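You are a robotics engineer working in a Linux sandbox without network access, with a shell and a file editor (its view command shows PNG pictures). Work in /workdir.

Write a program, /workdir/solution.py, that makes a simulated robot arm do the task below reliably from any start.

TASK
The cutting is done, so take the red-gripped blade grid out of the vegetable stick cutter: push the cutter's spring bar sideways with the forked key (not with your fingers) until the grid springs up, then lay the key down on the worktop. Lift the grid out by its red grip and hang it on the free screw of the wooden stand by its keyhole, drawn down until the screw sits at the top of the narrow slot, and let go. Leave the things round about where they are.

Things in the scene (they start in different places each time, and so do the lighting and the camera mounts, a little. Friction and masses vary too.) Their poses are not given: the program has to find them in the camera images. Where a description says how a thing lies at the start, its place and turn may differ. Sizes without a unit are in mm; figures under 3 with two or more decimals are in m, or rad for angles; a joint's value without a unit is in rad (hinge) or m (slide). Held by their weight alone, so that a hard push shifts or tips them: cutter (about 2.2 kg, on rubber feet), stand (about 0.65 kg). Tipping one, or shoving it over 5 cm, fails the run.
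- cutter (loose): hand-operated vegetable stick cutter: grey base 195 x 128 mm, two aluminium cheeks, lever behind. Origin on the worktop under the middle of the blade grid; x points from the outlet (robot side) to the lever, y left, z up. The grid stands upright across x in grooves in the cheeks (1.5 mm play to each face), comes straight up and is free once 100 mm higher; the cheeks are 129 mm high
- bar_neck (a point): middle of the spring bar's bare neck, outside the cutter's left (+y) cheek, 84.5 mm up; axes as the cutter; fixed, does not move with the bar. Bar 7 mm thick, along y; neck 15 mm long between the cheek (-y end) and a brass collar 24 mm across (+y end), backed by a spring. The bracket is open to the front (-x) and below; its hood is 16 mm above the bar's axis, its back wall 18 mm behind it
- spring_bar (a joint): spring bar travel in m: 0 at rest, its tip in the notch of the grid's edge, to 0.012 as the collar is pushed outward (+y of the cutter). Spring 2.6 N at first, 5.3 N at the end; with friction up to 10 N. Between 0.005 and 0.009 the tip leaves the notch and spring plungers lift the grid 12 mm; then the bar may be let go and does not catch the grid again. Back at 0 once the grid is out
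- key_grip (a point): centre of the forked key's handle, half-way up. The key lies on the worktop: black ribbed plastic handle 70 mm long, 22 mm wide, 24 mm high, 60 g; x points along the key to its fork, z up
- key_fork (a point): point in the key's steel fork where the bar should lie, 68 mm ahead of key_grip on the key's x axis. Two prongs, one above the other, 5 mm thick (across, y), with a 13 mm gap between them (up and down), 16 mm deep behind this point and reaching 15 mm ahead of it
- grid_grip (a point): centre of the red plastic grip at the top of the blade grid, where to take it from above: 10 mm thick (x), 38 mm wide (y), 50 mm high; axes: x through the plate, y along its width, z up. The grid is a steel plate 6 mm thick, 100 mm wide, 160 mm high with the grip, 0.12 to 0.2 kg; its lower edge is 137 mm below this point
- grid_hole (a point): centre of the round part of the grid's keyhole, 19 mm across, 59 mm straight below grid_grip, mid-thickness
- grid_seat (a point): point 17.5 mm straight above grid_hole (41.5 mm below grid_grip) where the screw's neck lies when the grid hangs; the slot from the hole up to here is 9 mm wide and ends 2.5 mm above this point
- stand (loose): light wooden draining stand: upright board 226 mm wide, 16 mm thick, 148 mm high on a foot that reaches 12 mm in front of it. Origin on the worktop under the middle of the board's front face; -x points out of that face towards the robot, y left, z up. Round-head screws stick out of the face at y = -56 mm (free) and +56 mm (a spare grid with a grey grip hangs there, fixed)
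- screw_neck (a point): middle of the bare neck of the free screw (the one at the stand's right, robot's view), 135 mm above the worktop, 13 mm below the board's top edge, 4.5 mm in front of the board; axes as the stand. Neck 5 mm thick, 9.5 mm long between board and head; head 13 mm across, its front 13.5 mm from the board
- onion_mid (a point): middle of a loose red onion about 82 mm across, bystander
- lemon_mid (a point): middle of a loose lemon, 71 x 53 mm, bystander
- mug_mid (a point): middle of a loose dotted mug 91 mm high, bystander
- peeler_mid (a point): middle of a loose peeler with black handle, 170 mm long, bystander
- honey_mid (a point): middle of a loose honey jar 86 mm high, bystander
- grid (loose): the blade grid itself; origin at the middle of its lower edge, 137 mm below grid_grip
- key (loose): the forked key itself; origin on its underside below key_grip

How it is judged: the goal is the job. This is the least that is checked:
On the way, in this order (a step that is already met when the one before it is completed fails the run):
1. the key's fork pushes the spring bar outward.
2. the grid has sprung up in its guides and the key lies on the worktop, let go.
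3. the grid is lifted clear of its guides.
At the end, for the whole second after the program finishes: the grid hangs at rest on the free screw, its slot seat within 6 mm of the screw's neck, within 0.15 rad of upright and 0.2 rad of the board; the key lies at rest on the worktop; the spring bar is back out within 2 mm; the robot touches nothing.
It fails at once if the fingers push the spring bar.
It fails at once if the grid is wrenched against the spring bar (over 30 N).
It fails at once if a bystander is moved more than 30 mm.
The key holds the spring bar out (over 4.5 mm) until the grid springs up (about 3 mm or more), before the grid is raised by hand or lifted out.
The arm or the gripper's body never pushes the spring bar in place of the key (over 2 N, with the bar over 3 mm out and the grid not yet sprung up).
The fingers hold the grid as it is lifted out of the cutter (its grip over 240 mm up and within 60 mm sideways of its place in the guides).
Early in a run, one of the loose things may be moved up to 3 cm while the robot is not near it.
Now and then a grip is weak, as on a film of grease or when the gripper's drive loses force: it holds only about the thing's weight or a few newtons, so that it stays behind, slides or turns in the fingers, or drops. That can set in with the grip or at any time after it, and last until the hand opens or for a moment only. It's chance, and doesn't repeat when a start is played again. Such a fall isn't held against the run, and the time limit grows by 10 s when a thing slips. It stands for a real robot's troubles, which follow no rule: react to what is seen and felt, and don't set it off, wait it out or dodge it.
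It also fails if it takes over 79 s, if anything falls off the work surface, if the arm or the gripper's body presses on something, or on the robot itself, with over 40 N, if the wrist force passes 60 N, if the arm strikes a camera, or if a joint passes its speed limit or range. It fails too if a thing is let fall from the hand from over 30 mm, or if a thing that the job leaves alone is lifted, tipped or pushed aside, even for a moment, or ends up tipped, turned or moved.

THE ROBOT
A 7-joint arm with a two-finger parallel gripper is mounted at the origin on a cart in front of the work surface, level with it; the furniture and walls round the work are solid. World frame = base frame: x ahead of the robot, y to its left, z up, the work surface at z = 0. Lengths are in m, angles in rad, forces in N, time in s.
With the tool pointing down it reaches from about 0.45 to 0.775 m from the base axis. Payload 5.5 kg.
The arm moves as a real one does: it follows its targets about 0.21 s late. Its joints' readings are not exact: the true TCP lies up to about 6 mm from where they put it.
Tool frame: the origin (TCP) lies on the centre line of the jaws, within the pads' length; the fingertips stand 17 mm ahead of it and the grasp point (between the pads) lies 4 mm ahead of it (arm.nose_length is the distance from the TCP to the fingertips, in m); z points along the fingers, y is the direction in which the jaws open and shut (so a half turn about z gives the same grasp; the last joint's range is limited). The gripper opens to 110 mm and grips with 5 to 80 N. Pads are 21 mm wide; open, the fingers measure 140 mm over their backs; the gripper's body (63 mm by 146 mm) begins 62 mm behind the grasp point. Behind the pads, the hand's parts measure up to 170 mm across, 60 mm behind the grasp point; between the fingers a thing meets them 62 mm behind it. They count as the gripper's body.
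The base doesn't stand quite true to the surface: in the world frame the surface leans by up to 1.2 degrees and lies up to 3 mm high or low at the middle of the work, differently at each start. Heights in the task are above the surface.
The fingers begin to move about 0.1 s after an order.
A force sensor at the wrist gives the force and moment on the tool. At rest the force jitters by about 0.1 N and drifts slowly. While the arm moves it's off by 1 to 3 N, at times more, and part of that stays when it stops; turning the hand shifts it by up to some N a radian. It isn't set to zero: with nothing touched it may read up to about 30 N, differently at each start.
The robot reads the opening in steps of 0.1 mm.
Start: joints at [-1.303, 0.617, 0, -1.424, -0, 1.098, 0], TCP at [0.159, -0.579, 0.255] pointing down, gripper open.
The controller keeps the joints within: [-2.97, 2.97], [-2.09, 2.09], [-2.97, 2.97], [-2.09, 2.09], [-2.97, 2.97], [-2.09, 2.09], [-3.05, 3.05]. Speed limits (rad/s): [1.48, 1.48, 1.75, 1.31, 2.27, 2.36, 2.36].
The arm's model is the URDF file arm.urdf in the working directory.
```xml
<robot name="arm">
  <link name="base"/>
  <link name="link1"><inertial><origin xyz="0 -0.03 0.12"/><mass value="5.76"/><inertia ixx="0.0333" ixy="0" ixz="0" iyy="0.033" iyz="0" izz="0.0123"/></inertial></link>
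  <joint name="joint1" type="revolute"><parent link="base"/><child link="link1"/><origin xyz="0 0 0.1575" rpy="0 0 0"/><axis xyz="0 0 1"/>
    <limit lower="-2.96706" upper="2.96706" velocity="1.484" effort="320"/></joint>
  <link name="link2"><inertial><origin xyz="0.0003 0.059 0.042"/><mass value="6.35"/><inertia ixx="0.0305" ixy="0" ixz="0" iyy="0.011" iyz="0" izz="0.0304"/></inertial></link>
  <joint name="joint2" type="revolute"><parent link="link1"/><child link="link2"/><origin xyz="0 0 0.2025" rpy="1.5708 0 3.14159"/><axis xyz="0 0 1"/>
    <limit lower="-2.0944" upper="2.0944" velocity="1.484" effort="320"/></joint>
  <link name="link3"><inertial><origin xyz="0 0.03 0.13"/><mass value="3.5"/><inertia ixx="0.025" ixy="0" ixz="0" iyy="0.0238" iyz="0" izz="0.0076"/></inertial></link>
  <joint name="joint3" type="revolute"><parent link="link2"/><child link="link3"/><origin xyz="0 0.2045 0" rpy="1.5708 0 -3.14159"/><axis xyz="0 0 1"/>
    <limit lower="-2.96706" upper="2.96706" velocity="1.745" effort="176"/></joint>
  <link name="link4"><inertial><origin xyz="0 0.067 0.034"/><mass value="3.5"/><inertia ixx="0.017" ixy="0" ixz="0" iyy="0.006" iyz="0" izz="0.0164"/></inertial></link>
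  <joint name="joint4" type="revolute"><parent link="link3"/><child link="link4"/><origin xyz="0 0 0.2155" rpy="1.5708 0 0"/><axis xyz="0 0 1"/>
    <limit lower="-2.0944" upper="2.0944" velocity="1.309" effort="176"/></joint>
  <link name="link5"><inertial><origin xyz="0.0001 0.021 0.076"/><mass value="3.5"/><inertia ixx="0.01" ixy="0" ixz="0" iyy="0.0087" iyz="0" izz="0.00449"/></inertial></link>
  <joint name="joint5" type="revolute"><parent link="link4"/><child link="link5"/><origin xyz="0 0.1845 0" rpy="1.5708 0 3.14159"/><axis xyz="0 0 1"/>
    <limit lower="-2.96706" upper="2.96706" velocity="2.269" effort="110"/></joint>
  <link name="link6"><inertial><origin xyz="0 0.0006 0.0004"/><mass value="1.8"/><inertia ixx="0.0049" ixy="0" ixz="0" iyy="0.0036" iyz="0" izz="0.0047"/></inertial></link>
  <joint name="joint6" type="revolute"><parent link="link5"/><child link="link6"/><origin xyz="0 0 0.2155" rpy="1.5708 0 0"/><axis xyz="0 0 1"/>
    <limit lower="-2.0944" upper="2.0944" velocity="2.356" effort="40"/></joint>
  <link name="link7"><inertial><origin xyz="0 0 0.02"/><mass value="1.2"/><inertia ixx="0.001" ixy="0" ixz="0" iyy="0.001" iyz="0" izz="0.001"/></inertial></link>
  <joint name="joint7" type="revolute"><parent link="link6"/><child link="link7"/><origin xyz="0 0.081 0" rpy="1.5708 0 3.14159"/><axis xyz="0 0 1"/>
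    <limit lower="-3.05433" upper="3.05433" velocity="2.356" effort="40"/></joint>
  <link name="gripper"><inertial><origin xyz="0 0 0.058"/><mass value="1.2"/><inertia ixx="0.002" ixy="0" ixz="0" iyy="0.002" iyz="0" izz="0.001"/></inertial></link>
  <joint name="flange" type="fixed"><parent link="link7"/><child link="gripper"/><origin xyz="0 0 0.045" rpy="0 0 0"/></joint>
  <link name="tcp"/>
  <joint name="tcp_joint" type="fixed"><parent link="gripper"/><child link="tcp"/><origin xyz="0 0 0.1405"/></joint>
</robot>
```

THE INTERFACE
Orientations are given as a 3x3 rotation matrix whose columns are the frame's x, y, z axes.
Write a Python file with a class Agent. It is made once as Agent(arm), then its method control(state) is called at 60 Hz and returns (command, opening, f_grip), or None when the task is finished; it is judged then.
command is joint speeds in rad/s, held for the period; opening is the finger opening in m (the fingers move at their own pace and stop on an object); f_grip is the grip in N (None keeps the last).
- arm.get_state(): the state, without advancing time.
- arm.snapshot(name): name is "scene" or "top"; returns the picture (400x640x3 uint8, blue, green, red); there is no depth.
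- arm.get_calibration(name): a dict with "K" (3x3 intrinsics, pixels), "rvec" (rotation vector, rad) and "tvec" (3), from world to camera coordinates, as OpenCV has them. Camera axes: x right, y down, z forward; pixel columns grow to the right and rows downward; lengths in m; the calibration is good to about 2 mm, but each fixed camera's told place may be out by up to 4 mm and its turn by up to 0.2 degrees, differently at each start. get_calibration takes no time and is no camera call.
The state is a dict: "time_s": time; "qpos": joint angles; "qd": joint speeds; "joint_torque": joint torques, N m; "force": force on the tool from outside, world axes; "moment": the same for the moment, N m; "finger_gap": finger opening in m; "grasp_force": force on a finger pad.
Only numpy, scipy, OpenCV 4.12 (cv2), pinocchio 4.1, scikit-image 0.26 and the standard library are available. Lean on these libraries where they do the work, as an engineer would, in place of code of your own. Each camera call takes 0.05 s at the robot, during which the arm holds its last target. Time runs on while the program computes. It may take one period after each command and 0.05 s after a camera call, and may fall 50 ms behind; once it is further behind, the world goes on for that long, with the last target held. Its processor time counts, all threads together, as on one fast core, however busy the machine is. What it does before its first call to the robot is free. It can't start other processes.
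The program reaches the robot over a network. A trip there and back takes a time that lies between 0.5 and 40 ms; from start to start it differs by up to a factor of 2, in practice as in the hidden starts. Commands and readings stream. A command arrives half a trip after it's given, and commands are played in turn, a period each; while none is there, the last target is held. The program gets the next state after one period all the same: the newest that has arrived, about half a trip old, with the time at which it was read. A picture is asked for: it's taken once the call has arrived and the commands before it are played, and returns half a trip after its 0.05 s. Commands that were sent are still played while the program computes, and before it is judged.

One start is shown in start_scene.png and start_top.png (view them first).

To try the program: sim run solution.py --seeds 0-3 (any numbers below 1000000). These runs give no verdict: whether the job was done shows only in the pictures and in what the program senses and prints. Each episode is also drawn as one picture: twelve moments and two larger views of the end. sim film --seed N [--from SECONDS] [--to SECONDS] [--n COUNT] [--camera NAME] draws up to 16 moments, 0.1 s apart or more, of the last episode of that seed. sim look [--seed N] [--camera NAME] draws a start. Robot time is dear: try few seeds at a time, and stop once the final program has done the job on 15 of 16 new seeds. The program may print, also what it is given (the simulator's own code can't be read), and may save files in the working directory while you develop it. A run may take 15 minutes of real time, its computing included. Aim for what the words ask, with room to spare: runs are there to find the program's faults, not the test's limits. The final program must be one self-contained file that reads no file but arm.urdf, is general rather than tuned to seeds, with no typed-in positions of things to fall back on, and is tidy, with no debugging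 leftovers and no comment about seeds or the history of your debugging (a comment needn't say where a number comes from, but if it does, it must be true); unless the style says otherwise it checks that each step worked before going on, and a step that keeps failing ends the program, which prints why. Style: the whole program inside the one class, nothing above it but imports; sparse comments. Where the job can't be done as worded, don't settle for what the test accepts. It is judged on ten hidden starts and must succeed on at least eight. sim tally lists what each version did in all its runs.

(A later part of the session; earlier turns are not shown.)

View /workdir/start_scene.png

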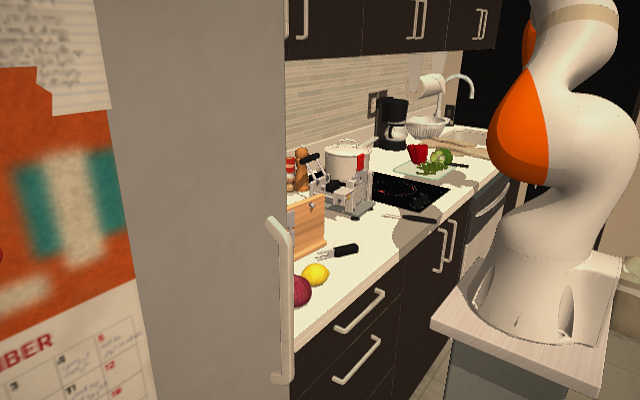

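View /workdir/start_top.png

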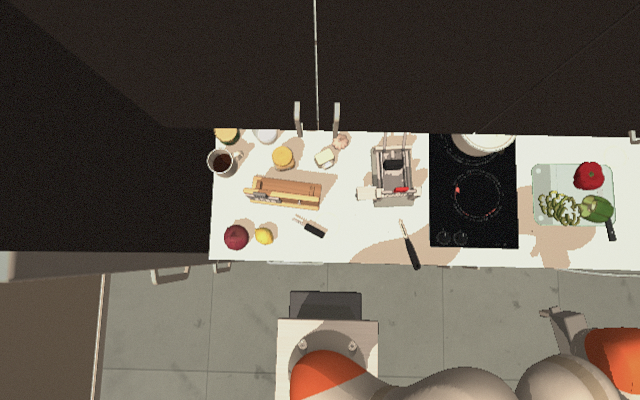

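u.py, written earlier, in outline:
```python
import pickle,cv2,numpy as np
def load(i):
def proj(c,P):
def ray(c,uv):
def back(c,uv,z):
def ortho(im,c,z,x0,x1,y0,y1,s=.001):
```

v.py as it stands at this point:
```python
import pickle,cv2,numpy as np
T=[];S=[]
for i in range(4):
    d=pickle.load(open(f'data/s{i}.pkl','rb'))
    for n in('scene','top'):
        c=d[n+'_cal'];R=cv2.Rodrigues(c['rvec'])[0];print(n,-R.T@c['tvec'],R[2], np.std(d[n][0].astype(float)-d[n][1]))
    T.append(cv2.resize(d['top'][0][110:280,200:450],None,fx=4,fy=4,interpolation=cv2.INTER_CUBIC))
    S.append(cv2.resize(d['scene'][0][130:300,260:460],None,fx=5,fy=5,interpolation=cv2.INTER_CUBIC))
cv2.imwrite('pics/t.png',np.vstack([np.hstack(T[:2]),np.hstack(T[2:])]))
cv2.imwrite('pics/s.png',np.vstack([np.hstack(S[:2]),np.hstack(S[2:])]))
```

```bash
cd /workdir; cat > solution.py <<'E'
from collections import deque
from itertools import product

import cv2
import numpy as np
import pinocchio as pin
from scipy import ndimage, optimize, special
from skimage import measure


class Agent:
    """Frees the blade grid with the key and hangs it on the stand.

    A thing's pose is (x, y, yaw) on the worktop. The hand's pose is (x, y, z, yaw, pitch) of its
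    working point; at zero yaw the jaws open along y, and pitch leans the wrist forward.
    """

    class Failed(Exception):
        pass

    DT = 1 / 60
    LEAD = 0.11
    SPEED_LIMITS = np.array([1.48, 1.48, 1.75, 1.31, 2.27, 2.36, 2.36])
    JOINTS = [0, 1, 3, 4, 5, 6]
    SHOULDER = np.array([0, 0, 0.36])
    WRIST = 0.2665
    MIN_REACH = 0.419
    TRAVEL_Z = 0.245

    KEY_TIP = 0.083
    PRONG_HALF = 0.0115
    BAR_Z = 0.0845
    HOOD_TOP = 0.1045
    CHEEK_Y = 0.067
    GRIP_Z = 0.166
    GRIP_SIZE = (0.010, 0.038, 0.050)
    SCREW_Y, SCREW_Z = -0.056, 0.135
    BOARD = (-0.014, 0.016, -0.113, 0.113)
    FOOT = (-0.014, 0.072, -0.113, 0.113)
    CUTTER_TOP = (-0.020, 0.150, -0.068, 0.127)
    CUTTER_BASE = (-0.040, 0.160, -0.068, 0.068)

    def __init__(self, arm):
        cv2.setNumThreads(1)
        self.arm = arm
        self.model = pin.buildModelFromUrdf("arm.urdf")
        self.data = self.model.createData()
        self.tcp = self.model.getFrameId("tcp")
        self.cameras = {name: arm.get_calibration(name) for name in ("top", "scene")}
        self.state = arm.get_state()
        self.q = np.array(self.state["qpos"])
        start = self.fk(self.q)
        self.pose = np.r_[start.translation, np.arctan2(-start.rotation[0, 1], start.rotation[1, 1]), 0]
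        self.tip = np.zeros(3)
        self.opening, self.squeeze = 0.11, 20.0
        self.forces = deque(maxlen=8)
        self.cutter = self.stand = self.key = None
        self.script = self.job()

    def control(self, state):
        self.state = state
        self.forces.append(np.array(state["force"]))
        try:
            next(self.script)
        except StopIteration:
            return None
        except self.Failed as why:
            self.report(f"giving up: {why}")
            return None
        speed = (self.ik(self.tool_frame(self.pose)) - self.q) / self.DT
        speed /= max(1, np.max(np.abs(speed) / (0.9 * self.SPEED_LIMITS)))
        self.q = self.q + speed * self.DT
        return speed, self.opening, self.squeeze

    def report(self, text):
        print(f"{self.state['time_s']:.1f} s: {text}")

    # The job

    def job(self):
        top = self.picture("top")
        self.cutter, self.stand = self.find_cutter(top), self.find_stand(top)
        self.key = self.find_key(top)
        self.locked_z = self.find_grip(self.at(self.cutter, 0, 0, self.GRIP_Z), self.cutter[2])[2]
        yield from self.attempt(self.unlock, 3)
        yield from self.attempt(self.lift_grid, 3)
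        yield from self.attempt(self.hang_grid, 3)
        yield from self.leave_grid()
        self.report("the grid hangs on the screw")

    def attempt(self, step, tries):
        for _ in range(tries):
            try:
                return (yield from step())
            except self.Failed as why:
                self.report(f"{step.__name__}: {why}")
        raise self.Failed(f"{step.__name__} failed {tries} times")

    def unlock(self):
        yield from self.attempt(self.take_key, 3)
        try:
            yield from self.view_cutter()
            yield from self.push_bar()
        except self.Failed as why:
            self.report(f"push_bar: {why}")
        yield from self.lay_key()
        rise = self.find_grip(self.at(self.cutter, 0, 0, self.GRIP_Z + 0.006), self.cutter[2])[2] - self.locked_z
        if rise < 0.005:
            raise self.Failed("the grid has not sprung up")

    def take_key(self):
        yield from self.stand_aside(self.key[1])
        top, before = self.picture("top"), self.picture("scene")
        self.stand, self.key = self.find_stand(top), self.find_key(top)
        aside, pitch = self.plan_key_grasp()
        self.opening, self.squeeze = 2 * abs(aside) + 0.048, 20.0
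        grasp = np.r_[self.at(self.key, 0, aside, 0.029), self.key[2], pitch]
        yield from self.move(self.at_height(grasp, self.TRAVEL_Z - 0.02))
        after = self.picture("scene")
        for point in self.at(self.key, 0, 0, 0.012), self.at(self.stand, 0, -0.08, self.SCREW_Z):
            if self.has_shifted(before, after, point):
                raise self.Failed("the key or the stand has been moved")
        try:
            yield from self.move(grasp)
            yield from self.touch([0, 0, -1], 0.005, speed=0.005, force=2, back=0.003)
            yield from self.jaws(0.012, 0.08)
            self.opening, self.squeeze = 0.0, 70.0
            yield from self.wait(0.3)
            self.check_hold(0.022)
            self.key_z = self.pose[2]
            self.set_tip(self.at(self.pose[[0, 1, 3]], self.KEY_TIP, 0, 0.012))
            yield from self.move(self.at_height(self.pose, 0.022))
            self.check_hold(0.022)
        except self.Failed:
            yield from self.let_go(0.05)
            yield from self.move(self.at_height(self.pose, self.TRAVEL_Z), guard=np.inf)
            raise

    def plan_key_grasp(self):
        """Beside the stand the hand comes down off-centre and a finger sweeps the key to the middle."""
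        entry = self.at(self.cutter, -0.020 - self.KEY_TIP, self.CHEEK_Y, 0)
        pitch = np.clip((self.MIN_REACH - np.linalg.norm(entry)) / self.WRIST, 0, 0.15)

        def merit(aside):
            hand = np.r_[self.at(self.key, 0.1 * pitch, aside, 0)[:2], self.key[2]]
            half = max(0.073, abs(aside) + 0.048)
            outline = self.outline(hand, (-0.032, 0.032, -half, half))
            room = min(self.clearance(outline, self.stand, self.BOARD),
                       self.clearance(outline, self.cutter, self.CUTTER_TOP))
            return min(room, 0.016) - 0.1 * abs(aside)

        return max(np.linspace(-0.031, 0.031, 21), key=merit), pitch

    def view_cutter(self):
        lifted = self.at_height(self.pose, 0.175)
        x, y, _ = self.fk(self.q).translation
        hand = max(x, self.MIN_REACH), max(y, self.cutter[1] + 0.18), self.cutter[2]
        yield from self.move(lifted, np.r_[self.at(hand, self.KEY_TIP, 0, lifted[2]), hand[2], lifted[4]])
        self.check_hold(0.022)
        self.cutter = self.find_cutter(self.picture("top"))

    def push_bar(self):
        """Feels the hood's top and the cheek with the fork, then enters the bracket and pushes."""
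        cutter = self.cutter
        ahead, left, up = self.axes(cutter[2])

        def fork(x, y, z):
            return np.r_[self.at(cutter, x, y, z), self.pose[3:]]

        above = self.HOOD_TOP + self.PRONG_HALF
        yield from self.move(fork(0.005, 0.090, self.pose[2]), fork(0.005, 0.090, above + 0.009))
        hood = yield from self.touch(-up, 0.019, speed=0.009)
        if hood is None:
            raise self.Failed("the fork did not feel the hood")
        yield from self.move(fork(0.005, self.CHEEK_Y + 0.014, hood[2] + 0.004))
        cheek = yield from self.touch(-left, 0.024)
        if cheek is None:
            raise self.Failed("the fork did not feel the cheek")
        y = self.within(cutter, cheek)[1] + 0.005
        z = hood[2] - above + self.BAR_Z
        self.cheek_offset = y - 0.0075 - self.CHEEK_Y
        # The same camera offset shifted the grasp along the key.
        x = -self.cheek_offset * np.sin(self.key[2] - cutter[2])
        yield from self.move(fork(x - 0.034, y, self.pose[2]), fork(x - 0.034, y, z), blend=0.15)
        if (yield from self.touch(ahead, 0.040, speed=0.025, force=3)) is not None:
            raise self.Failed("the fork is blocked short of the bar")
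        if (yield from self.touch(ahead, 0.026, force=2.5, back=0.003)) is None:
            raise self.Failed("the fork did not feel the back wall")
        neck, rest = self.pose.copy(), self.force()
        collar = yield from self.touch(left, 0.009, force=1.5, back=0, rest=rest)
        if collar is None:
            raise self.Failed("the fork did not feel the collar")
        yield from self.touch(left, 0.0135, force=12, back=0, rest=rest)
        yield from self.wait(0.25)
        travel, load = (self.here() - collar) @ left, (rest - self.force()) @ left
        yield from self.move(neck, guard=np.inf)
        if travel < 0.009 or load < 2:
            raise self.Failed("the bar did not give way like a spring")

    def lay_key(self):
        x, y, z = self.within(self.cutter, self.pose[:3])
        clear = np.r_[self.at(self.cutter, min(x, max(x - 0.052, -0.042)), y, z), self.pose[3:]]
        spot = self.plan_key_spot()
        down = np.r_[self.at(spot, self.KEY_TIP, 0, 0.019), spot[2], self.pose[4]]
        yield from self.move(clear, self.at_height(down, z), down, blend=0.25, guard=np.inf)
        self.squeeze = 15.0
        yield from self.touch([0, 0, -1], 0.013, speed=0.006, force=3, back=0.0002)
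        yield from self.let_go(0.045)
        laid = np.r_[self.here()[:2], spot[2]]
        try:
            self.cutter = self.find_cutter(self.picture("top"))
        except self.Failed:
            pass
        yield from self.stand_aside(spot[1])
        taken_yaw, self.key = self.key[2], laid
        self.key = self.find_key(self.picture("top", 3))
        self.offset = self.camera_offset(taken_yaw, laid)

    def plan_key_spot(self):
        def spot(x, y, turn):
            return np.r_[self.at(self.cutter, x, y, 0)[:2], self.cutter[2] + turn]

        def merit(choice):
            pose = spot(*choice)
            key = self.outline(pose, (-0.035, self.KEY_TIP, -0.011, 0.011))
            hand = self.outline(pose, (-0.032, 0.032 + 0.13 * self.pose[4], -0.073, 0.073))
            room = min(self.clearance(key, self.stand, self.FOOT), self.clearance(key, self.cutter, self.CUTTER_TOP),
                       self.clearance(key, self.cutter, self.CUTTER_BASE), self.clearance(hand, self.stand, self.BOARD))
            wrist = self.at(pose, self.WRIST * self.pose[4], 0, self.WRIST + 0.024)
            cramped = max(0, self.MIN_REACH - np.linalg.norm(wrist - self.SHOULDER))
            return min(room, 0.018) - cramped - 0.05 * np.hypot(choice[0] + 0.12, choice[1] - 0.1) - 0.005 * choice[2]

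        return spot(*max(product(np.arange(-0.16, -0.07, 0.01), np.arange(0.06, 0.13, 0.02), (0, 0.4, 0.8)), key=merit))

    def camera_offset(self, taken_yaw, laid):
        """Offset from the top camera's coordinates to the arm's; the third unknown is the key's place in the jaws."""
        ahead, left, _ = self.axes(laid[2])[:, :2]
        seen = laid[:2] - self.key[:2]
        rows = np.array([[*left, 0, seen @ left, 0.0007],
                         [*ahead, -1, seen @ ahead, 0.0015],
                         [*self.axes(taken_yaw)[0, :2], -1, 0, 0.0015],
                         [*self.axes(self.cutter[2])[1, :2], 0, self.cheek_offset, 0.002],
                         [1, 0, 0, 0, 0.004], [0, 1, 0, 0, 0.004]])
        fit = optimize.least_squares(lambda v: (rows[:, :3] @ v - rows[:, 3]) / rows[:, 4], np.zeros(3),
                                     loss="soft_l1", x_scale=0.001)
        return np.r_[fit.x[:2], 0]

    def lift_grid(self):
        self.view_stand()
        front = self.at(self.stand + self.offset, -0.025, self.SCREW_Y, 0)
        # Held by its edges, the grid lets the wrist lean back, away from the wall cupboards.
        pitch = -np.clip((np.linalg.norm(front) - self.MIN_REACH + 0.008) / self.WRIST, 0.07, 0.28)
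        cutter = self.cutter + self.offset
        grip = self.at(cutter, 0, 0, self.GRIP_Z + 0.012)
        grasp = np.r_[grip + [0, 0, 0.009], cutter[2], pitch]
        self.opening, self.squeeze = 0.062, 8.0
        try:
            yield from self.move(self.at_height(grasp, self.TRAVEL_Z), grasp)
            yield from self.wait(0.15)
            rest = self.force()
            yield from self.jaws(0.03, 0.06)
            self.opening = 0.0
            yield from self.draw_up(0, 0.4, rest)
            self.squeeze = 35.0
            yield from self.draw_up(0, 0.3, rest)
            self.check_hold(0.038)
            self.set_tip(self.pose[:3] - [0, 0, 0.009])
            start = self.held_grip_error()
            yield from self.draw_up(0.06, 1.3, rest)
            self.check_hold(0.038)
            if start[2] - self.held_grip_error()[2] > 0.005:
                raise self.Failed("the grid slides in the fingers")
            yield from self.draw_up(0.048, 1.1, rest)
            self.check_hold(0.038)
            self.squeeze = 50.0
        except self.Failed:
            self.squeeze = 8.0
            if self.state["finger_gap"] > 0.03:
                yield from self.touch([0, 0, -1], self.pose[2] - grip[2], speed=0.04, force=8)
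            yield from self.let_go(0.062)
            yield from self.move(self.at_height(self.pose, self.TRAVEL_Z), guard=np.inf)
            raise

    def view_stand(self):
        self.stand = self.find_stand(self.picture("top", 3))
        self.scene_shift = self.find_screw(self.picture("scene"), self.stand + self.offset)

    def held_grip_error(self):
        here = self.here()
        return self.find_grip(here, self.pose[3], self.scene_shift, held=True) - here

    def hang_grid(self):
        stand = self.stand + self.offset
        ahead, left, up = self.axes(stand[2])
        self.check_hold(0.038)
        front = np.r_[self.at(stand, -0.032, self.SCREW_Y, self.SCREW_Z + 0.059), stand[2], self.pose[4]]
        x, y, z = self.within(stand, self.pose[:3])
        back = np.r_[self.at(stand, min(x, -0.032), y, z), self.pose[3:]]
        yield from self.move(back, self.at_height(front, z), front, accel=0.8)
        for across, high in (0, 0), (0.004, 0), (-0.004, 0), (0, 0.004), (0, -0.004), (0.008, 0), (-0.008, 0):
            self.check_hold(0.038)
            start = front[:3] - self.held_grip_error() + 0.010 * ahead + across * left + high * up
            yield from self.move(np.r_[start, front[3:]])
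            stop = yield from self.touch(ahead, 0.025, force=0.9, back=0.0004)
            if stop is None or (stop - start) @ ahead > 0.014:
                break
            yield from self.move(np.r_[start, front[3:]])
        else:
            raise self.Failed("the screw does not enter the keyhole")
        entered = self.pose.copy()
        for across in 0, 0.003, -0.003:
            yield from self.move(entered + np.r_[across * left, 0, 0])
            stop = yield from self.touch(-up, 0.024, speed=0.007, force=3.5, back=0.0004)
            if stop is not None and entered[2] - stop[2] > 0.0125:
                return
            yield from self.move(self.at_height(self.pose, entered[2]))
        yield from self.move(entered, np.r_[start, front[3:]], blend=0)
        raise self.Failed("the screw does not seat in the slot")

    def leave_grid(self):
        yield from self.let_go(0.062)
        yield from self.move(self.at_height(self.pose, self.TRAVEL_Z))
        stand = self.stand + self.offset
        hung = self.at(stand, -0.0045, self.SCREW_Y, self.SCREW_Z + 0.0415)
        if np.linalg.norm(self.find_grip(hung, stand[2], self.scene_shift) - hung) > 0.008:
            raise self.Failed("the grid is not where it should hang")

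    def check_hold(self, width):
        if abs(self.state["finger_gap"] - width) > 0.004:
            raise self.Failed(f"the jaws are {1000 * self.state['finger_gap']:.1f} mm apart, not {1000 * width:.0f}")

    # Motion

    def stand_aside(self, y):
        """Takes the arm out of the top camera's view of everything left of y."""
        y = min(y, self.stand[1] - 0.09) - 0.17
        aside = np.array([np.sqrt(0.48 ** 2 - y ** 2), y, self.TRAVEL_Z, self.key[2] / 3, 0])
        yield from self.move(self.at_height(self.pose, max(self.TRAVEL_Z, self.pose[2])), aside)

    def move(self, *goals, blend=0.35, accel=1.3, guard=20.0):
        """Overlapping minimum-jerk legs, led a little to make up for the arm's lag."""
        origin, rest = self.pose.copy(), self.force()
        legs = np.diff([origin, *goals], axis=0)
        length = np.linalg.norm(legs[:, :3], axis=1) + 0.2 * np.abs(legs[:, 4])
        turn = np.abs(legs[:, 3])
        spans = 0.08 + np.max([np.sqrt(5.8 * length / accel), length / 0.26, turn / 0.95, np.sqrt(turn)], axis=0)
        starts = np.r_[0, np.cumsum(spans[:-1] - blend * np.minimum(spans[:-1], spans[1:]))]
        for t in np.arange(self.DT, starts[-1] + spans[-1] + self.DT, self.DT):
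            u = np.clip((t - starts) / spans, 0, 1)
            done = u ** 3 * (10 - 15 * u + 6 * u ** 2) + self.LEAD * 30 * (u * (1 - u)) ** 2 / spans
            self.pose = origin + done @ legs
            yield
            if np.linalg.norm(self.force(2) - rest) > guard:
                self.pose[:3] = self.here()
                raise self.Failed("the hand ran into something")
        yield from self.settle()

    def touch(self, direction, reach, speed=0.011, force=1.2, back=0.001, rest=None):
        """Creeps on until something resists; returns the working point at the contact, or None."""
        direction = np.asarray(direction, float)
        if rest is None:
            yield from self.wait(0.12)
            rest = self.force(5)
        origin, contact = self.pose[:3].copy(), None
        for t in np.arange(0, reach / speed + 0.2, self.DT):
            self.pose[:3] = origin + min(reach, speed * (t + self.LEAD)) * direction
            yield
            if (rest - self.force(2)) @ direction > force:
                contact = self.here()
                self.pose[:3] = contact - back * direction
                yield from self.wait(0.1)
                yield from self.settle()
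                break
        return contact

    def draw_up(self, height, span, rest):
        """Rises while giving way to sideways forces."""
        base = self.pose[2]
        for u in np.linspace(0, 1, int(span / self.DT)):
            load = self.force(2) - rest
            if load[2] < -16:
                self.pose[:3] = self.here()
                raise self.Failed("the grid is stuck in its guides")
            self.pose[:2] += 0.0006 * np.clip(load[:2] - np.clip(load[:2], -1, 1), -8, 8) * self.DT
            self.pose[2] = base + height * u * u * (3 - 2 * u)
            yield
        yield from self.settle()

    def jaws(self, opening, speed):
        gap = self.state["finger_gap"]
        for self.opening in np.linspace(gap, opening, int(abs(opening - gap) / speed / self.DT) + 2):
            yield

    def let_go(self, opening):
        yield from self.jaws(max(opening, self.state["finger_gap"]), 0.08)
        yield from self.wait(0.15)
        self.set_tip(self.tool_frame(self.pose).translation)

    def wait(self, span):
        for _ in range(round(span / self.DT)):
            yield

    def settle(self):
        for _ in range(30):
            if np.linalg.norm(self.here() - self.pose[:3]) < 0.0005 and np.abs(self.state["qd"]).max() < 0.02:
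                return
            yield

    def force(self, count=8):
        return np.mean(list(self.forces)[-count:], axis=0)

    # Kinematics and geometry

    def fk(self, q):
        pin.framesForwardKinematics(self.model, self.data, np.asarray(q))
        return self.data.oMf[self.tcp].copy()

    def ik(self, goal):
        q = self.q.copy()
        for _ in range(3):
            error = pin.log6(self.fk(q).actInv(goal)).vector
            jacobian = pin.computeFrameJacobian(self.model, self.data, q, self.tcp)
            q[self.JOINTS] += np.linalg.solve(jacobian[:, self.JOINTS], error)
        return np.clip(q, self.model.lowerPositionLimit + 0.012, self.model.upperPositionLimit - 0.012)

    def tool_frame(self, pose):
        """Where the elbow cannot fold far enough, the hand tilts about its working point."""
        turn = pin.rpy.rpyToMatrix(0, pose[4], pose[3]) @ np.diag([-1.0, 1, -1])
        for _ in range(3):
            lever = turn @ ([0, 0, -self.WRIST] - self.tip)
            reach = pose[:3] + lever - self.SHOULDER
            short = self.MIN_REACH - np.linalg.norm(reach)
            if short <= 0:
                break
            axis = np.cross(lever, reach / np.linalg.norm(reach)) * [1, 1, 0]
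            turn = pin.exp3(axis * short / (axis @ axis)) @ turn
        return pin.SE3(turn, pose[:3] - turn @ self.tip)

    def here(self):
        return self.fk(self.state["qpos"]).act(self.tip)

    def set_tip(self, point):
        self.tip = self.tool_frame(self.pose).actInv(point)
        self.pose = np.r_[point, self.pose[3:]]

    @staticmethod
    def at_height(pose, z):
        return np.r_[pose[:2], z, pose[3:]]

    @staticmethod
    def axes(yaw):
        return pin.rpy.rpyToMatrix(0, 0, float(yaw)).T

    def at(self, pose, x, y, z):
        return np.stack(np.broadcast_arrays(x, y, z), -1) @ self.axes(pose[2]) + [pose[0], pose[1], 0]

    def within(self, pose, points):
        return (points - [pose[0], pose[1], 0]) @ self.axes(pose[2]).T

    def outline(self, pose, box):
        x, y = np.meshgrid(np.linspace(*box[:2], 12), np.linspace(*box[2:], 12))
        return self.at(pose, x.ravel(), y.ravel(), 0)

    def clearance(self, points, pose, box):
        local = self.within(pose, points)[:, :2]
        out = np.maximum(box[::2] - local, local - box[1::2])
        return np.min(np.linalg.norm(np.maximum(out, 0), axis=1) + np.minimum(out.max(axis=1), 0))

    @staticmethod
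    def corners(size):
        return np.array(list(product((-0.5, 0.5), repeat=3))) * size

    # Vision

    def picture(self, camera, count=1):
        return np.mean([self.arm.snapshot(camera) for _ in range(count)], axis=0, dtype=np.float32)

    def project(self, camera, points):
        cal = self.cameras[camera]
        rays = (points @ pin.exp3(np.ravel(cal["rvec"])).T + np.ravel(cal["tvec"])) @ np.transpose(cal["K"])
        return rays[..., :2] / rays[..., 2:]

    def plan_view(self, top, pose, box, z, step):
        """The top picture resampled on a level rectangle, with the rows' x and the columns' y."""
        xs, ys = np.arange(*box[:2], step), np.arange(*box[2:], step)
        cells = np.float32([[0, 0], [100, 0], [100, 100], [0, 100]])
        pixels = self.project("top", self.at(pose, xs[0] + step * cells[:, 1], ys[0] + step * cells[:, 0], z))
        warp = cv2.getPerspectiveTransform(cells, np.float32(pixels))
        return cv2.warpPerspective(top, warp, (len(ys), len(xs)), flags=cv2.INTER_CUBIC | cv2.WARP_INVERSE_MAP), xs, ys

    def worktop(self, top, z):
        return self.plan_view(top, (0, 0, 0), (0.33, 0.72, -0.36, 0.40), z, 0.002)

    @staticmethod
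    def blobs(mask, xs, ys):
        """Yields each blob's centre, direction, length and width."""
        for region in measure.regionprops(measure.label(mask)):
            if region.area >= 40:
                points = np.c_[xs[region.coords[:, 0]], ys[region.coords[:, 1]]]
                spread, vectors = np.linalg.eigh(np.cov(points.T))
                width, length = np.sqrt(12 * np.abs(spread))
                yield points.mean(axis=0), np.arctan2(vectors[1, 1], vectors[0, 1]) % np.pi, length, width

    @staticmethod
    def redness(image):
        blue, green, red = cv2.split(image)
        return np.clip(((red - green - 1.5 * np.abs(green - blue)) / (red + 20) - 0.08) / 0.3, 0, 1)

    @staticmethod
    def warmth(image):
        return 1 - (image[..., 0] + 5) / (image[..., 2] + 5)

    def edge_yaw(self, top, pose, box, span):
        """The yaw at which the edges inside the box line up with its sides."""
        grey = cv2.GaussianBlur(cv2.cvtColor(top, cv2.COLOR_BGR2GRAY), (0, 0), 0.6)

        def sharpness(yaw):
            view = self.plan_view(grey, (pose[0], pose[1], yaw), box, 0.08, 0.002)[0]
            return sum(np.sum(np.diff(view.sum(axis=axis)) ** 2) for axis in (0, 1))

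        coarse = max(pose[2] + np.arange(-span, span, 0.025), key=sharpness)
        return max(coarse + np.arange(-0.021, 0.022, 0.003), key=sharpness)

    @staticmethod
    def coverage(pixels, shapes):
        """How far each pixel is covered by the convex hulls of the shapes, from 0 to 1."""
        depths = []
        for shape in shapes:
            hull = shape[cv2.convexHull(np.float32(shape), returnPoints=False).ravel()]
            normals = (np.roll(hull, -1, axis=0) - hull)[:, ::-1] * [-1, 1]
            normals /= np.linalg.norm(normals, axis=1, keepdims=True)
            depths.append(np.min(pixels @ normals.T - np.sum(hull * normals, axis=1), axis=1))
        return special.expit(np.max(depths, axis=0) / 0.3)

    def fit_silhouette(self, mask, shapes, start, margin, hidden=()):
        """Fits the parameters of shapes() to a soft mask; returns them and the share of the shape that is filled."""
        points = np.vstack(shapes(start))
        low = np.maximum(points.min(axis=0) - margin, 0).astype(int)
        high = np.minimum(points.max(axis=0) + margin + 1, mask.shape[::-1]).astype(int)
        pixels = np.mgrid[low[0]:high[0], low[1]:high[1]].reshape(2, -1).T
        if hidden:
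            pixels = pixels[self.coverage(pixels, hidden) < 0.5]
        seen = mask[pixels[:, 1], pixels[:, 0]]
        fit = optimize.least_squares(lambda v: np.r_[self.coverage(pixels, shapes(start + v)) - seen, 0.02 * v],
                                     np.zeros(len(start)), max_nfev=30, ftol=1e-4)
        cover = self.coverage(pixels, shapes(start + fit.x))
        return start + fit.x, cover @ seen / (cover.sum() + 1)

    def find_cutter(self, top):
        red = self.redness(top)
        view, xs, ys = self.worktop(red, self.GRIP_Z)
        grips = [(abs(length - 0.042), *centre) for centre, _, length, width in self.blobs(view > 0.6, xs, ys)
                 if 0.034 < length < 0.054 and 0.009 < width < 0.025]
        if not grips:
            raise self.Failed("the red grip is not seen from above")
        _, x, y = min(grips)
        yaw = self.edge_yaw(top, (x, y, 0), (-0.005, 0.14, -0.055, 0.06), 0.7)
        grip = self.at((x, y, yaw), *self.corners(self.GRIP_SIZE).T) + [0, 0, self.GRIP_Z]
        shift, _ = self.fit_silhouette(red, lambda v: [self.project("top", grip + np.r_[v, 0] / 1000)], np.zeros(2), 3)
        return np.array([x + shift[0] / 1000, y + shift[1] / 1000, yaw])

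    def find_stand(self, top):
        white = np.median(self.worktop(top, 0)[0][::4, ::4], axis=(0, 1))
        warm = self.warmth(top * (white.mean() / white))
        view, xs, ys = self.worktop(warm, 0.04)
        boards = [(abs(length - 0.226) + abs(width - 0.08), *centre, angle - np.pi / 2)
                  for level in (0.2, 0.26, 0.32)
                  for centre, angle, length, width in self.blobs(ndimage.binary_opening(view > level, iterations=2), xs, ys)]
        if not boards or min(boards)[0] > 0.05:
            raise self.Failed("the stand is not seen")
        pose = np.array(min(boards)[1:])
        pose[2] = self.edge_yaw(top, pose, (-0.055, 0.05, -0.105, 0.105), 0.2)

        # The board's lit top ends at its shaded face.
        view, xs, _ = self.plan_view(top, pose, (-0.045, -0.005, -0.1, -0.02), 0.148, 0.0005)
        pose[:2] = self.at(pose, xs[np.argmax(ndimage.gaussian_filter1d(view.mean(axis=(1, 2)), 3, order=1))], 0, 0)[:2]
        view, _, ys = self.plan_view(warm, pose, (0.003, 0.014, 0.075, 0.135), 0.148, 0.0005)
        end = ys[np.argmin(ndimage.gaussian_filter1d(view.mean(axis=0), 3, order=1))]
        pose[:2] = self.at(pose, 0, end - 0.113, 0)[:2]
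        view, _, ys = self.plan_view(top, pose, (-0.013, -0.003, self.SCREW_Y - 0.012, self.SCREW_Y + 0.012), 0.138, 0.0005)
        shine = view[..., 0].mean(axis=0)
        shine = np.maximum(shine - (0.3 * shine.max() + 0.7 * np.percentile(shine, 25)), 1e-6)
        pose[:2] = self.at(pose, 0, 0.6 * (np.average(ys, weights=shine) - self.SCREW_Y), 0)[:2]
        return pose

    def find_key(self, top):
        value = np.maximum(top[..., 1], top[..., 2])
        view, xs, ys = self.worktop(value, 0.014)
        white = np.median(view)
        handles = [(abs(length - 0.070) + 2 * abs(width - 0.023), *centre, angle)
                   for level in (0.3, 0.45, 0.6, 0.72)
                   for centre, angle, length, width in self.blobs(ndimage.binary_opening(view < level * white, iterations=2), xs, ys)
                   if self.clearance(np.r_[centre, 0][None], self.cutter, self.CUTTER_BASE) > 0
                   and self.clearance(np.r_[centre, 0][None], self.stand, self.FOOT) > 0.005]
        if not handles or min(handles)[0] > 0.018:
            raise self.Failed("the key is not seen")
        pose = np.array(min(handles)[1:])
        black = np.median(self.plan_view(value, pose, (-0.025, 0.025, -0.005, 0.006), 0.024, 0.002)[0])
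        dark = np.clip(1.25 - (value - black) / (0.5 * (white - black)), 0, 1)
        handle = self.corners((0.068, 0.020, 0.021)) + [0, 0, 0.012]
        unit = np.array([0.001, 0.001, 0.03])
        change, _ = self.fit_silhouette(dark, lambda v: [self.project("top", self.at(pose + v * unit, *handle.T))],
                                        np.zeros(3), 3)
        pose += change * unit

        def fork_line(yaw):
            strip = self.plan_view(value, (pose[0], pose[1], yaw), (0.042, 0.078, -0.009, 0.0091), 0.014, 0.001)[0]
            return np.median(np.abs(strip[:, 5:14] - (strip[:, :9] + strip[:, 10:]) / 2).max(axis=1))

        yaw = max(pose[2], pose[2] - np.pi, key=fork_line)
        return np.r_[pose[:2], yaw]

    def find_screw(self, scene, stand):
        """How many pixels the free screw lies from where the scene camera should see it."""
        ring = np.linspace(0, 2 * np.pi, 12, endpoint=False)

        def body(*sections):
            return np.vstack([self.project("scene", self.at(stand, x, self.SCREW_Y + r * np.cos(ring),
                                                            self.SCREW_Z + r * np.sin(ring))) for x, r in sections])

        head, neck = body((-0.0095, 0.0065), (-0.012, 0.0055), (-0.0135, 0.002)), body((0, 0.0025), (-0.0095, 0.0025))
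        u, v = head.mean(axis=0).astype(int)
        warm = self.warmth(scene)
        wood = np.median(warm[v + 6:v + 20, u:u + 10])
        steel = np.clip((0.85 - warm / wood) / 0.3, 0, 1)
        template = cv2.circle(np.zeros((9, 9), np.float32), (4, 4), 2, 1, -1)
        match = cv2.matchTemplate(steel[v - 12:v + 13, u - 12:u + 13], template, cv2.TM_SQDIFF)
        start = np.array(cv2.minMaxLoc(match)[2]) - 8.0
        shift, filled = self.fit_silhouette(steel, lambda s: [head + s, neck + s], start, 2)
        if filled < 0.55:
            raise self.Failed("the free screw is not seen")
        return shift

    def find_grip(self, guess, yaw, shift=0, held=False):
        """The red grip's centre from the scene camera, taking its sideways place as known."""
        axes = self.axes(yaw)
        grip = self.corners(self.GRIP_SIZE) @ axes + guess
        hidden = []
        if held:
            tool = self.fk(self.state["qpos"])
            finger = self.corners((0.029, 0.022, 0.090)) + [0, 0.028, -0.023]
            hidden = [self.project("scene", finger @ tool.rotation.T + tool.translation) + shift]
        change, filled = self.fit_silhouette(self.redness(self.picture("scene")),
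                                             lambda v: [self.project("scene", grip + v @ axes[::2] / 1000) + shift],
                                             np.zeros(2), 10, hidden)
        if filled < 0.5:
            raise self.Failed("the red grip is not where it is expected")
        return guess + change @ axes[::2] / 1000

    def has_shifted(self, before, after, point):
        u, v = self.project("scene", point).astype(int)
        match = cv2.matchTemplate(after[v - 28:v + 29, u - 30:u + 31], before[v - 12:v + 13, u - 14:u + 15],
                                  cv2.TM_CCOEFF_NORMED)
        _, score, _, place = cv2.minMaxLoc(match)
        return score > 0.6 and score > match[15:18, 15:18].max() + 0.03
E
sed -i 's/_, score, _, place = cv2.minMaxLoc(match)/score = match.max()/; /self.key_z = /d; s/^        self.script = self.job()/        self.cheek_offset = 0.0\n&/' solution.py
cat > off.py <<'E'
from u import *
import time,sys
from solution import Agent
class Arm:
    def __init__(s,i): s.d=pickle.load(open(f'data/s{i}.pkl','rb'));s.k=0
    def get_calibration(s,n): return s.d[n+'_cal']
    def get_state(s): return s.d['state']
    def snapshot(s,n): s.k+=1;return s.d[n][s.k%3]
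def crop(a,im,cam,c,pts,r=14,Z=8,sh=0):
    u,v=(a.project(cam,c)).astype(int);o=cv2.resize(im[v-r:v+r,u-r:u+r].astype('u1'),(224,224),interpolation=cv2.INTER_NEAREST);Z=112/r
    for p in a.project(cam,pts)+sh: cv2.circle(o,tuple(((p-[u-r,v-r]+.5)*Z).astype(int)),2,(255,100,0),-1)
    return o
if __name__=='__main__':
  rows=[]
  for i in range(16):
    a=Agent(Arm(i));top=a.picture('top');sc=a.picture('scene');T=[time.process_time()]
    a.cutter=a.find_cutter(top);T+=[time.process_time()];a.stand=a.find_stand(top);T+=[time.process_time()];a.key=a.find_key(top);T+=[time.process_time()]
    g0=a.at(a.cutter,0,0,a.GRIP_Z);g=a.find_grip(g0,a.cutter[2]);sh=a.find_screw(sc,a.stand);T+=[time.process_time()]
    pg=a.plan_key_grasp();a.pose[4]=pg[1];sp=a.plan_key_spot();T+=[time.process_time()]
    print(i,a.cutter,a.stand,a.key,((g-g0)*1e3).round(1),sh.round(1),np.round(pg,3),a.within(a.cutter,np.r_[sp[:2],sp[2]-a.cutter[2]]),np.diff(T).round(2))
    rows.append(np.hstack([crop(a,top,'top',a.at(a.cutter,.04,.02,.1),a.at(a.cutter,*np.array([[0,0,.19],[-.018,.123,.104],[.021,.123,.104],[-.014,.067,.129],[.014,.067,.129],[-.014,-.067,.129],[.13,0,.08]]).T),40),
      crop(a,top,'top',a.at(a.stand,0,0,.1),a.at(a.stand,*np.array([[0,.113,.148],[0,-.113,.148],[.016,.113,.148],[-.0135,-.056,.135]]).T),44),
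      crop(a,top,'top',a.at(a.key,.02,0,0),a.at(a.key,*np.array([[.083,0,.02],[.035,.011,.02],[-.035,-.011,.02],[-.035,.011,.02]]).T),24),
      crop(a,sc,'scene',a.at(a.stand,0,-.056,.135),a.at(a.stand,*np.array([[0,-.056,.135],[-.011,-.056,.135],[0,-.113,.148]]).T),20,sh=sh)]))
  cv2.imwrite('pics/t.png',np.hstack([np.vstack(rows[:8]),np.vstack(rows[8:])]))
E
OMP_NUM_THREADS=1 python3 off.py
```

View /workdir/pics/t.png

```text
Traceback (most recent call last):
  File "/workdir/off.py", line 18, in <module>
    g0=a.at(a.cutter,0,0,a.GRIP_Z);g=a.find_grip(g0,a.cutter[2]);sh=a.find_screw(sc,a.stand);T+=[time.process_time()]
                                                                    ~~~~~~~~~~~~^^^^^^^^^^^^
  File "/workdir/solution.py", line 631, in find_screw
    raise self.Failed("the free screw is not seen")
solution.Agent.Failed: the free screw is not seen
```

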